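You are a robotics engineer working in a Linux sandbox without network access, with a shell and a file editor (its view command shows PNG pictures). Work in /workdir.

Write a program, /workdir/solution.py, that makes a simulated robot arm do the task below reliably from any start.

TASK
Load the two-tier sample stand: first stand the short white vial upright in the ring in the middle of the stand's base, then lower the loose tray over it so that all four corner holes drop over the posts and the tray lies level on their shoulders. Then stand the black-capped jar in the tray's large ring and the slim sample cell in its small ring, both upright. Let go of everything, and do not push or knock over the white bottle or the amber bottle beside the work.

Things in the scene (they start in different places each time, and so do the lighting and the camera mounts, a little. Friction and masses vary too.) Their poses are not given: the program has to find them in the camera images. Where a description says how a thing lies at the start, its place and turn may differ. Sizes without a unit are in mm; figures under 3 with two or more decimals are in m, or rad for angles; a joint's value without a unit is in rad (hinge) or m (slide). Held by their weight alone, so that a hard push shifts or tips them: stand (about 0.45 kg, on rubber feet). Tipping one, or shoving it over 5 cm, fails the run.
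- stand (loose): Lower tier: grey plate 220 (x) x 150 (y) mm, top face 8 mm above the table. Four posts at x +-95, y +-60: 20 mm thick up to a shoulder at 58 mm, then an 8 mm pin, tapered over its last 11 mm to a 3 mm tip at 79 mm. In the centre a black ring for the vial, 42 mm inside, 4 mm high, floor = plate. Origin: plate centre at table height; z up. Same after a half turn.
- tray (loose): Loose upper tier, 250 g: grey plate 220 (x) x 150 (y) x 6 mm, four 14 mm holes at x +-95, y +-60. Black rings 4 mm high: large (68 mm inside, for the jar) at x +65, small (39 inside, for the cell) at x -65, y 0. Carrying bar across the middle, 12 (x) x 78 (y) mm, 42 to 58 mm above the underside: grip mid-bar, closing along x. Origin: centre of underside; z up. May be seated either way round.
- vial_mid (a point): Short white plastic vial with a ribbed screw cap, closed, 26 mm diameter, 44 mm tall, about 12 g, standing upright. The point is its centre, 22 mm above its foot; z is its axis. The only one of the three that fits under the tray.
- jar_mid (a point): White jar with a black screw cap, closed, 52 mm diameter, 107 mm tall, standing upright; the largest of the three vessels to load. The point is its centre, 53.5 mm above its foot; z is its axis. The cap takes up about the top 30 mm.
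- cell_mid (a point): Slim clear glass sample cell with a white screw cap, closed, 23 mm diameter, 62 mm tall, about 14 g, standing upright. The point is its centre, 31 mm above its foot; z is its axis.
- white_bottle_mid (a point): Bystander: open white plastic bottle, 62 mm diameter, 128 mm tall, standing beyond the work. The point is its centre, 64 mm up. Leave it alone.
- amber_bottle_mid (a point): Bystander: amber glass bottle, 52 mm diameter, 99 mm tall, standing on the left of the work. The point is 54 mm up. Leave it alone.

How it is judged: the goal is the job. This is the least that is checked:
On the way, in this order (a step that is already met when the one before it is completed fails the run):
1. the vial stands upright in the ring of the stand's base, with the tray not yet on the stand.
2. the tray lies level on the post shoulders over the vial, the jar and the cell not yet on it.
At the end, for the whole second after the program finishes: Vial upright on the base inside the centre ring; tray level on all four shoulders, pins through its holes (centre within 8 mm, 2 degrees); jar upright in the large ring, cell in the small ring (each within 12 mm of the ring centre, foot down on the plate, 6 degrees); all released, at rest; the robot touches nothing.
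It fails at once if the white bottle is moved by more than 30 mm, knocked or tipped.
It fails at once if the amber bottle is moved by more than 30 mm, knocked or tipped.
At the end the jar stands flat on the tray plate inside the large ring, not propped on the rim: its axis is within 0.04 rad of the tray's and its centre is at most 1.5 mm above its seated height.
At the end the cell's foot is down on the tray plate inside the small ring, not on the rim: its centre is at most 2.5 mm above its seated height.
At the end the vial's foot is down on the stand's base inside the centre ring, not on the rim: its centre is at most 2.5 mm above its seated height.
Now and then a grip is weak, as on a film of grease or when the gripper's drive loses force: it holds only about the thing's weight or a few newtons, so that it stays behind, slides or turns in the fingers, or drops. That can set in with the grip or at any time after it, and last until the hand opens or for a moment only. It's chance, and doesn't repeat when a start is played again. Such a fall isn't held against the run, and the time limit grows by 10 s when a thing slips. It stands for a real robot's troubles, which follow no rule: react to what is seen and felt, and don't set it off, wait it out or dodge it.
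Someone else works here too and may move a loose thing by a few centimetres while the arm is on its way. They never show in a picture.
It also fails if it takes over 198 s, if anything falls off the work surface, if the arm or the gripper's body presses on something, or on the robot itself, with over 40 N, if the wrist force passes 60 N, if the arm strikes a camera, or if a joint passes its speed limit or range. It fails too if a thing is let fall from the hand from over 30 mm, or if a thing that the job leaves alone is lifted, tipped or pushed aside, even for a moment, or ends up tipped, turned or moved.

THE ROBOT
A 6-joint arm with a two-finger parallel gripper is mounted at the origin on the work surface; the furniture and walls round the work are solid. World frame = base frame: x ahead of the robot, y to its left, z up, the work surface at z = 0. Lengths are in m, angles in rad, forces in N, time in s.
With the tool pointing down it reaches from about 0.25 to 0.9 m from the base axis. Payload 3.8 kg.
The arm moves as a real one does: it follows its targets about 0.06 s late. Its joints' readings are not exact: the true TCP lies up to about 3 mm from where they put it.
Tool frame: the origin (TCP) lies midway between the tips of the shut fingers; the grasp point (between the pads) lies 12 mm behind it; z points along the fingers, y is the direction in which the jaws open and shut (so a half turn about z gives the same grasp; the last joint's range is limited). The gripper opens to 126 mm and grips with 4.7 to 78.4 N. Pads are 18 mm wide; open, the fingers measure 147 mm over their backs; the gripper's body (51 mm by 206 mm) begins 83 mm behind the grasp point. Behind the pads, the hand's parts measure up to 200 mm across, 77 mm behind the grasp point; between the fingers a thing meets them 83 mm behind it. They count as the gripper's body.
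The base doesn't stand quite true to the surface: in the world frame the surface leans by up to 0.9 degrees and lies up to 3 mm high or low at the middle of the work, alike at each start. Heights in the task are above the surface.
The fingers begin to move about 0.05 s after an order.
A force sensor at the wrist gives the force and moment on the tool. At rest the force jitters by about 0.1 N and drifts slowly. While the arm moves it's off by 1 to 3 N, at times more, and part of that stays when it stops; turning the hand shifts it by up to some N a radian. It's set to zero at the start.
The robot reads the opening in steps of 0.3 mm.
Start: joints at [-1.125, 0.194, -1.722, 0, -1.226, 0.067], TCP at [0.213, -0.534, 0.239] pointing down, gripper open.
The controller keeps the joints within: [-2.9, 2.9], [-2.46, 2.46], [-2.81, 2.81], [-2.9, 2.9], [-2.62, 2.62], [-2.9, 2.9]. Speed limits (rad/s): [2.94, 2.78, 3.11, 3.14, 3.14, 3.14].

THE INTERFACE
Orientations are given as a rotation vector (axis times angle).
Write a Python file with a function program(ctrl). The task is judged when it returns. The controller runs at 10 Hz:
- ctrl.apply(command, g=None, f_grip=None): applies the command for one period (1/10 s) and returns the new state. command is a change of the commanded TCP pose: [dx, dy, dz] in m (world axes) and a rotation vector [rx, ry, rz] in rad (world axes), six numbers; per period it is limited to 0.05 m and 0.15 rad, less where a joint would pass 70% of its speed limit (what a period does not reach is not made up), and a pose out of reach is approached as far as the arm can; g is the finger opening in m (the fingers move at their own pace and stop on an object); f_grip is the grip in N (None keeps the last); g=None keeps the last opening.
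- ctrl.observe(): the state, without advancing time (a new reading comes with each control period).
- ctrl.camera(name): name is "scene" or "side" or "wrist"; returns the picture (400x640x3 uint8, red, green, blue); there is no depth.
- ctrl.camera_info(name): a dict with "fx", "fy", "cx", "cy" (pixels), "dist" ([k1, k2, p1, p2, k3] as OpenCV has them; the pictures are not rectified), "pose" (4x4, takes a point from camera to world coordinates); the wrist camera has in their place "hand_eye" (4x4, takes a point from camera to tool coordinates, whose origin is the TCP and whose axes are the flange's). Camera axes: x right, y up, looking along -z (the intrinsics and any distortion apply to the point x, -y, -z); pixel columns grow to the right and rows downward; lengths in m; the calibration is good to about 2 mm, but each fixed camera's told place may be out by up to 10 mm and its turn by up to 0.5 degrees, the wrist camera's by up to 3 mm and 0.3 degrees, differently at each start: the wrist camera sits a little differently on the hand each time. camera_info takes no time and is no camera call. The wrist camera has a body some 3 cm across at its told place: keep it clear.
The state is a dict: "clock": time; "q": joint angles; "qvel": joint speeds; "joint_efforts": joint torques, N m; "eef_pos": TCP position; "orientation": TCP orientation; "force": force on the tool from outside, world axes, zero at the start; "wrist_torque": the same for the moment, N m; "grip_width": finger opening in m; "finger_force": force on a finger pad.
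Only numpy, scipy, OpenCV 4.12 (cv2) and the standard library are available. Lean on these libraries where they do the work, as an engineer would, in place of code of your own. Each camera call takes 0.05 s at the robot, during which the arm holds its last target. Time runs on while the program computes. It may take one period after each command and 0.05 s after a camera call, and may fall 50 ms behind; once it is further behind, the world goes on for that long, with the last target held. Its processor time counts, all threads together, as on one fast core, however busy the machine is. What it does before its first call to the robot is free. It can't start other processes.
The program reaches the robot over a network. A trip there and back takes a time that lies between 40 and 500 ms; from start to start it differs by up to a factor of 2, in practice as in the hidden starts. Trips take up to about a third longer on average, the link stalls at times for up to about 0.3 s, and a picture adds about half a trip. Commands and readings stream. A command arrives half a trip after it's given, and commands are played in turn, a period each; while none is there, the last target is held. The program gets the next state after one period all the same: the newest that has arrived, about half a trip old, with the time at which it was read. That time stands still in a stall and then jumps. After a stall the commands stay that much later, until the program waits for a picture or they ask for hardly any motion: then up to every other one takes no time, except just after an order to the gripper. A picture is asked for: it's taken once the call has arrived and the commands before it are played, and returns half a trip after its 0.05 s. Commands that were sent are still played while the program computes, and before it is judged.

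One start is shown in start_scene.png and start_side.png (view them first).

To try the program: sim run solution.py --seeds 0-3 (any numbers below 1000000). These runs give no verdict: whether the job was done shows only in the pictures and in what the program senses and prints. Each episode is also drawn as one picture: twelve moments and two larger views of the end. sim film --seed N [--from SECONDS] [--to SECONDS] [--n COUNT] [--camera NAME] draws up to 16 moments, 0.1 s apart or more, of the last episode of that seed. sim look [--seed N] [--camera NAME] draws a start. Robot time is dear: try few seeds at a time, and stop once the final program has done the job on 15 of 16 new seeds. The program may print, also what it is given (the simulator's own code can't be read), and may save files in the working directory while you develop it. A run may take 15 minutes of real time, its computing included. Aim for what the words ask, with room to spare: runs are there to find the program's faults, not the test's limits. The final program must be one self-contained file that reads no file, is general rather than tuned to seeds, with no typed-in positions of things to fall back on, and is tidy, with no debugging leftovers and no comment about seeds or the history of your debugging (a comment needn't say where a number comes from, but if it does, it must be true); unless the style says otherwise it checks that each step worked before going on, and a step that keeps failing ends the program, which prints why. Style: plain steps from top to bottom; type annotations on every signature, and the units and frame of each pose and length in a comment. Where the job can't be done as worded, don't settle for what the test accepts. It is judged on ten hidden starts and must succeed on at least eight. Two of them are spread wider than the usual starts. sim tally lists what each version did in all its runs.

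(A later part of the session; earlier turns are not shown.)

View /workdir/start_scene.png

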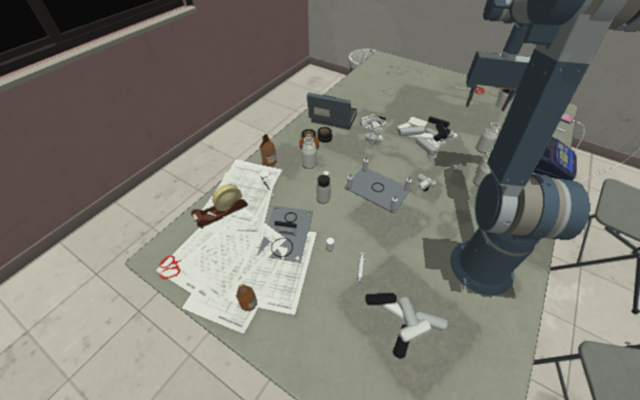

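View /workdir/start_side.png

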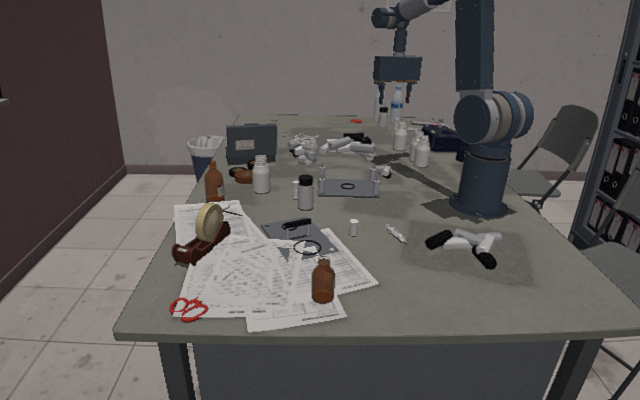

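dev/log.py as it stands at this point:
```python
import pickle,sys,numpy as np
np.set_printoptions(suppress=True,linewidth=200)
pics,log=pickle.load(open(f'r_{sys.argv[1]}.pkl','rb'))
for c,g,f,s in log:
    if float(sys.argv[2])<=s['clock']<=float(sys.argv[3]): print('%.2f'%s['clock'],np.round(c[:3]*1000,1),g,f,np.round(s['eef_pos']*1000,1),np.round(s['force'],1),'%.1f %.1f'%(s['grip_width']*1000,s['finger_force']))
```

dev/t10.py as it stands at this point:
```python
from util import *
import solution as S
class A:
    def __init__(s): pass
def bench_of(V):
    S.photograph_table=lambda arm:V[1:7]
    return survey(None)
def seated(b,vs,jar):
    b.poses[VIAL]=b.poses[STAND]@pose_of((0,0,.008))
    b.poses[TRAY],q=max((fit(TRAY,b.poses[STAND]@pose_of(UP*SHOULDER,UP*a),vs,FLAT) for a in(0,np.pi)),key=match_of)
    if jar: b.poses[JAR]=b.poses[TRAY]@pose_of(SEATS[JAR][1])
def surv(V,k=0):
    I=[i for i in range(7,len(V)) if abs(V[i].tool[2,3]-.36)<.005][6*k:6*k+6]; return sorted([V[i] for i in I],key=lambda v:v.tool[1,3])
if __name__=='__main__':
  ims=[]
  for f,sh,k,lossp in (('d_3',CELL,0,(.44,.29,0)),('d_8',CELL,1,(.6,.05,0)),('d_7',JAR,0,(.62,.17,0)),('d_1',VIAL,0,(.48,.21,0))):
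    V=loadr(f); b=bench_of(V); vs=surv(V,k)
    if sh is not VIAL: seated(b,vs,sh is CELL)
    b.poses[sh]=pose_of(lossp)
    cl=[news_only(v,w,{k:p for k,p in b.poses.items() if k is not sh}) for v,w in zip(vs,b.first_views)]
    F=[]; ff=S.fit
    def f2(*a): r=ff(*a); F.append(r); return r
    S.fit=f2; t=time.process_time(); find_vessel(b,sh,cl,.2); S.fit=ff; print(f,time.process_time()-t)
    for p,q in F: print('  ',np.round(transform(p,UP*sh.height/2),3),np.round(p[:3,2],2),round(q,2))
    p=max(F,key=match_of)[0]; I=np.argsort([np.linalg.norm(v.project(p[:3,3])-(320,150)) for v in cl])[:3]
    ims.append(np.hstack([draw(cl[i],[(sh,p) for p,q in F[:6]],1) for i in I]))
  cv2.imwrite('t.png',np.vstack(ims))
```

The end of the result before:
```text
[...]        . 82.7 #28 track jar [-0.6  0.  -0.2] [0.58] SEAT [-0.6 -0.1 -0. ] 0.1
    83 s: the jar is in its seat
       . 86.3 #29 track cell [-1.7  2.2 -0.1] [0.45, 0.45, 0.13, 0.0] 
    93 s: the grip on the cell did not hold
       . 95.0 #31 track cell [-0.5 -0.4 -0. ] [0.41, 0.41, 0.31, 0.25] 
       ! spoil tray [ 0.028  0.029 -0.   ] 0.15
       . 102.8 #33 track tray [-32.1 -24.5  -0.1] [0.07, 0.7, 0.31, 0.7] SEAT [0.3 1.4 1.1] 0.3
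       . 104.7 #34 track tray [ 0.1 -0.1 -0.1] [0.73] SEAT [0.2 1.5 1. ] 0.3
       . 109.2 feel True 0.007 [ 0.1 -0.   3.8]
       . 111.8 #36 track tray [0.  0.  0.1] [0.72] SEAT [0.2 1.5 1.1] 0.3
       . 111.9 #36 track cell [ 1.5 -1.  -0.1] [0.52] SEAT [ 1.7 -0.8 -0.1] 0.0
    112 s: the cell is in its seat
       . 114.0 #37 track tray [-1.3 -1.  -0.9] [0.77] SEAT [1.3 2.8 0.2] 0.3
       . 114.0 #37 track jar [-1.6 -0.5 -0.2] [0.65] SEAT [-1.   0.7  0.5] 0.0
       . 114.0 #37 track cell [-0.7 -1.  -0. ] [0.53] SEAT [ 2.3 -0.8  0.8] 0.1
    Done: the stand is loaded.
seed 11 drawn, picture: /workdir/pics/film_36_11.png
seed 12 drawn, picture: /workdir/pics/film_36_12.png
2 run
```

```bash
cd /workdir/dev; cp r_9.pkl d_9b.pkl; python3 log.py 12 76.5 80.5 | awk 'NR%2'; cat > t12.py <<'E'
from t10 import *
for f,p,a in (('d_9b',(.51,.372,.078),(.38,.92)),('d_9',(.503,.35,.08),(.68,.73))):
    V=loadr(f); b=bench_of(V); seated(b,surv(V),True); v=V[31]
    pose=laid_down(CELL,pose_of(np.array(p)-UP*CELL.radius),heading(a)); pose[:3,3]=p; b.poses[CELL]=pose
    cv2.imwrite(f+'.png',draw(v,[(CELL,pose),(TRAY,b.poses[TRAY])],1.5))
    print(relative(b.poses[TRAY],pose)[:3,2:].T)
    for g in grips_from_above(CELL,pose):
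        print(np.round(coordinates(g)[3:5],2),reachable(g),[{s.name:round(clearance(g,o,np.vstack(solids(s,b.poses[s])))*1e3,1) for s in (JAR,TRAY,STAND)} for o in (.049,.035)])
cv2.imwrite('t.png',np.hstack([cv2.imread(f+'.png') for f in('d_9b','d_9')]))
E
python3 t12.py
```

View /workdir/dev/t.png

```text
76.72 [ 0.   0.  -0.6] None None [676.6 225.2 179.2] [ 1.6 -0.1 -0.9] 44.1 14.0
76.92 [ 0.   0.  -0.6] None None [677.1 225.4 179.2] [ 1.4 -0.3 -0.8] 44.1 14.0
77.12 [ 0.   0.  -1.7] None None [677.2 225.4 178.6] [ 1.7  0.  -0.6] 44.1 14.0
77.32 [ 0.   0.  -2.5] None None [677.  225.3 174.9] [ 1.5 -0.3 -0.6] 44.1 14.0
77.52 [ 0.   0.  -2.5] None None [676.4 225.7 168.9] [ 1.7 -0.2 -1.1] 44.1 14.0
77.72 [ 0.   0.  -2.5] None None [676.5 225.7 164. ] [ 2.1  0.1 -0.6] 44.1 14.0
77.92 [ 0.   0.  -0.8] None None [676.4 225.6 159.2] [ 1.7  0.1 -0.9] 44.1 14.0
78.12 [ 0.   0.  -0.2] None None [676.4 225.6 157.4] [ 1.4 -0.1 -1. ] 44.1 14.0
78.32 [ 0.   0.  -0.7] None None [676.4 225.6 157.4] [ 1.5 -0.1 -0.9] 44.1 14.0
78.52 [ 0.   0.  -0.7] None None [676.8 225.8 156.6] [ 1.1 -0.2 -0.4] 44.1 14.0
78.72 [ 0.   0.  -0.7] None None [676.4 225.6 154.2] [ 1.5 -0.1 -1. ] 44.1 14.0
78.91 [ 0.   0.  -0.7] None None [676.6 225.7 153.2] [ 1.6 -0.  -0.8] 44.1 14.0
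79.12 [ 0.   0.  -0.7] None None [676.5 225.7 151.8] [ 1.4 -0.  -1.1] 44.1 14.0
79.32 [ 0.   0.  -0.7] None None [676.6 225.7 150.5] [ 1.6 -0.1  1. ] 44.1 14.0
79.52 [ 0.   0.  -0.7] None None [676.7 225.7 149.3] [1.4 0.1 1.4] 44.1 14.0
79.72 [ 0.   0.  -0.7] None None [676.6 225.7 147.7] [ 1.4 -0.3  1.3] 44.1 14.0
79.90 [ 0.   0.  -0.3] None None [676.5 225.6 146.4] [ 1.3 -0.   1.6] 44.1 14.0
80.12 [0. 0. 0.] 0.078 None [676.5 225.6 145.7] [1.  0.1 2. ] 44.1 14.1
80.32 [0. 0. 0.] None None [676.6 225.7 145.7] [ 1.7 -0.  -0.1] 66.6 0.0
[[ 0.52270038  0.85241918 -0.01287816]
 [-0.05011841  0.02953221  0.01559599]]
[1.18 0.  ] True [{'jar': 0.0, 'tray': 0.0, 'stand': 14.8}, {'jar': 0.0, 'tray': 0.0, 'stand': 19.5}]
[-1.96  0.  ] False [{'jar': 0.0, 'tray': 0.0, 'stand': 14.8}, {'jar': 0.0, 'tray': 0.0, 'stand': 19.5}]
[1.18 0.  ] True [{'jar': 0.0, 'tray': 0.0, 'stand': 11.2}, {'jar': 0.0, 'tray': 0.0, 'stand': 16.2}]
[-1.96  0.  ] False [{'jar': 0.0, 'tray': 0.0, 'stand': 11.2}, {'jar': 0.0, 'tray': 0.0, 'stand': 16.2}]
[1.18 0.  ] True [{'jar': 0.0, 'tray': 0.0, 'stand': 25.3}, {'jar': 0.0, 'tray': 0.0, 'stand': 29.4}]
[-1.96  0.  ] False [{'jar': 0.0, 'tray': 0.0, 'stand': 25.3}, {'jar': 0.0, 'tray': 0.0, 'stand': 29.4}]
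[ 1.18 -0.35] True [{'jar': 0.0, 'tray': 0.0, 'stand': 14.9}, {'jar': 0.0, 'tray': 0.0, 'stand': 19.6}]
[-1.96 -0.35] False [{'jar': 0.0, 'tray': 0.0, 'stand': 18.1}, {'jar': 0.0, 'tray': 0.0, 'stand': 23.6}]
[ 1.18 -0.35] True [{'jar': 4.8, 'tray': 0.0, 'stand': 11.0}, {'jar': 4.8, 'tray': 0.2, 'stand': 16.0}]
[-1.96 -0.35] False [{'jar': 0.0, 'tray': 0.0, 'stand': 12.4}, {'jar': 0.0, 'tray': 0.0, 'stand': 19.3}]
[ 1.18 -0.35] True [{'jar': 0.0, 'tray': 0.0, 'stand': 25.5}, {'jar': 0.0, 'tray': 0.0, 'stand': 29.7}]
[-1.96 -0.35] False [{'jar': 0.0, 'tray': 1.3, 'stand': 28.9}, {'jar': 0.0, 'tray': 5.9, 'stand': 32.5}]
[1.18 0.35] True [{'jar': 0.0, 'tray': 0.0, 'stand': 18.1}, {'jar': 0.0, 'tray': 0.0, 'stand': 23.6}]
[-1.96  0.35] True [{'jar': 0.0, 'tray': 0.0, 'stand': 14.9}, {'jar': 0.0, 'tray': 0.0, 'stand': 19.6}]
[1.18 0.35] True [{'jar': 0.0, 'tray': 0.0, 'stand': 12.4}, {'jar': 0.0, 'tray': 0.0, 'stand': 19.3}]
[-1.96  0.35] True [{'jar': 4.8, 'tray': 0.0, 'stand': 11.0}, {'jar': 4.8, 'tray': 0.2, 'stand': 16.0}]
[1.18 0.35] True [{'jar': 0.0, 'tray': 1.3, 'stand': 28.9}, {'jar': 0.0, 'tray': 5.9, 'stand': 32.5}]
[-1.96  0.35] True [{'jar': 0.0, 'tray': 0.0, 'stand': 25.5}, {'jar': 0.0, 'tray': 0.0, 'stand': 29.7}]
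[[ 0.79055338  0.6122824  -0.011645  ]
 [-0.06098983  0.00958499  0.0182676 ]]
[0.82 0.  ] True [{'jar': 15.2, 'tray': 0.0, 'stand': 20.1}, {'jar': 15.2, 'tray': 0.0, 'stand': 25.5}]
[-2.32  0.  ] False [{'jar': 15.2, 'tray': 0.0, 'stand': 20.1}, {'jar': 15.2, 'tray': 0.0, 'stand': 25.5}]
[0.82 0.  ] True [{'jar': 29.2, 'tray': 2.2, 'stand': 17.7}, {'jar': 29.2, 'tray': 5.2, 'stand': 23.5}]
[-2.32  0.  ] False [{'jar': 29.2, 'tray': 2.2, 'stand': 17.7}, {'jar': 29.2, 'tray': 5.2, 'stand': 23.5}]
[0.82 0.  ] True [{'jar': 0.0, 'tray': 0.0, 'stand': 28.7}, {'jar': 0.0, 'tray': 0.0, 'stand': 33.6}]
[-2.32  0.  ] False [{'jar': 0.0, 'tray': 0.0, 'stand': 28.7}, {'jar': 0.0, 'tray': 0.0, 'stand': 33.6}]
[ 0.82 -0.35] True [{'jar': 47.6, 'tray': 3.9, 'stand': 20.2}, {'jar': 47.6, 'tray': 7.2, 'stand': 25.6}]
[-2.32 -0.35] False [{'jar': 0.0, 'tray': 0.0, 'stand': 22.9}, {'jar': 0.0, 'tray': 0.0, 'stand': 29.2}]
[ 0.82 -0.35] True [{'jar': 58.7, 'tray': 14.3, 'stand': 17.6}, {'jar': 61.5, 'tray': 17.9, 'stand': 23.4}]
[-2.32 -0.35] False [{'jar': 0.0, 'tray': 0.0, 'stand': 19.4}, {'jar': 0.0, 'tray': 0.0, 'stand': 26.1}]
[ 0.82 -0.35] True [{'jar': 31.6, 'tray': 0.0, 'stand': 29.1}, {'jar': 31.6, 'tray': 0.0, 'stand': 33.9}]
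[-2.32 -0.35] False [{'jar': 0.0, 'tray': 0.0, 'stand': 32.3}, {'jar': 0.0, 'tray': 0.0, 'stand': 36.7}]
[0.82 0.35] True [{'jar': 0.0, 'tray': 0.0, 'stand': 22.9}, {'jar': 0.0, 'tray': 0.0, 'stand': 29.2}]
[-2.32  0.35] False [{'jar': 47.6, 'tray': 3.9, 'stand': 20.2}, {'jar': 47.6, 'tray': 7.2, 'stand': 25.6}]
[0.82 0.35] True [{'jar': 0.0, 'tray': 0.0, 'stand': 19.4}, {'jar': 0.0, 'tray': 0.0, 'stand': 26.1}]
[-2.32  0.35] False [{'jar': 58.7, 'tray': 14.3, 'stand': 17.6}, {'jar': 61.5, 'tray': 17.9, 'stand': 23.4}]
[0.82 0.35] True [{'jar': 0.0, 'tray': 0.0, 'stand': 32.3}, {'jar': 0.0, 'tray': 0.0, 'stand': 36.7}]
[-2.32  0.35] False [{'jar': 31.6, 'tray': 0.0, 'stand': 29.1}, {'jar': 31.6, 'tray': 0.0, 'stand': 33.9}]
```

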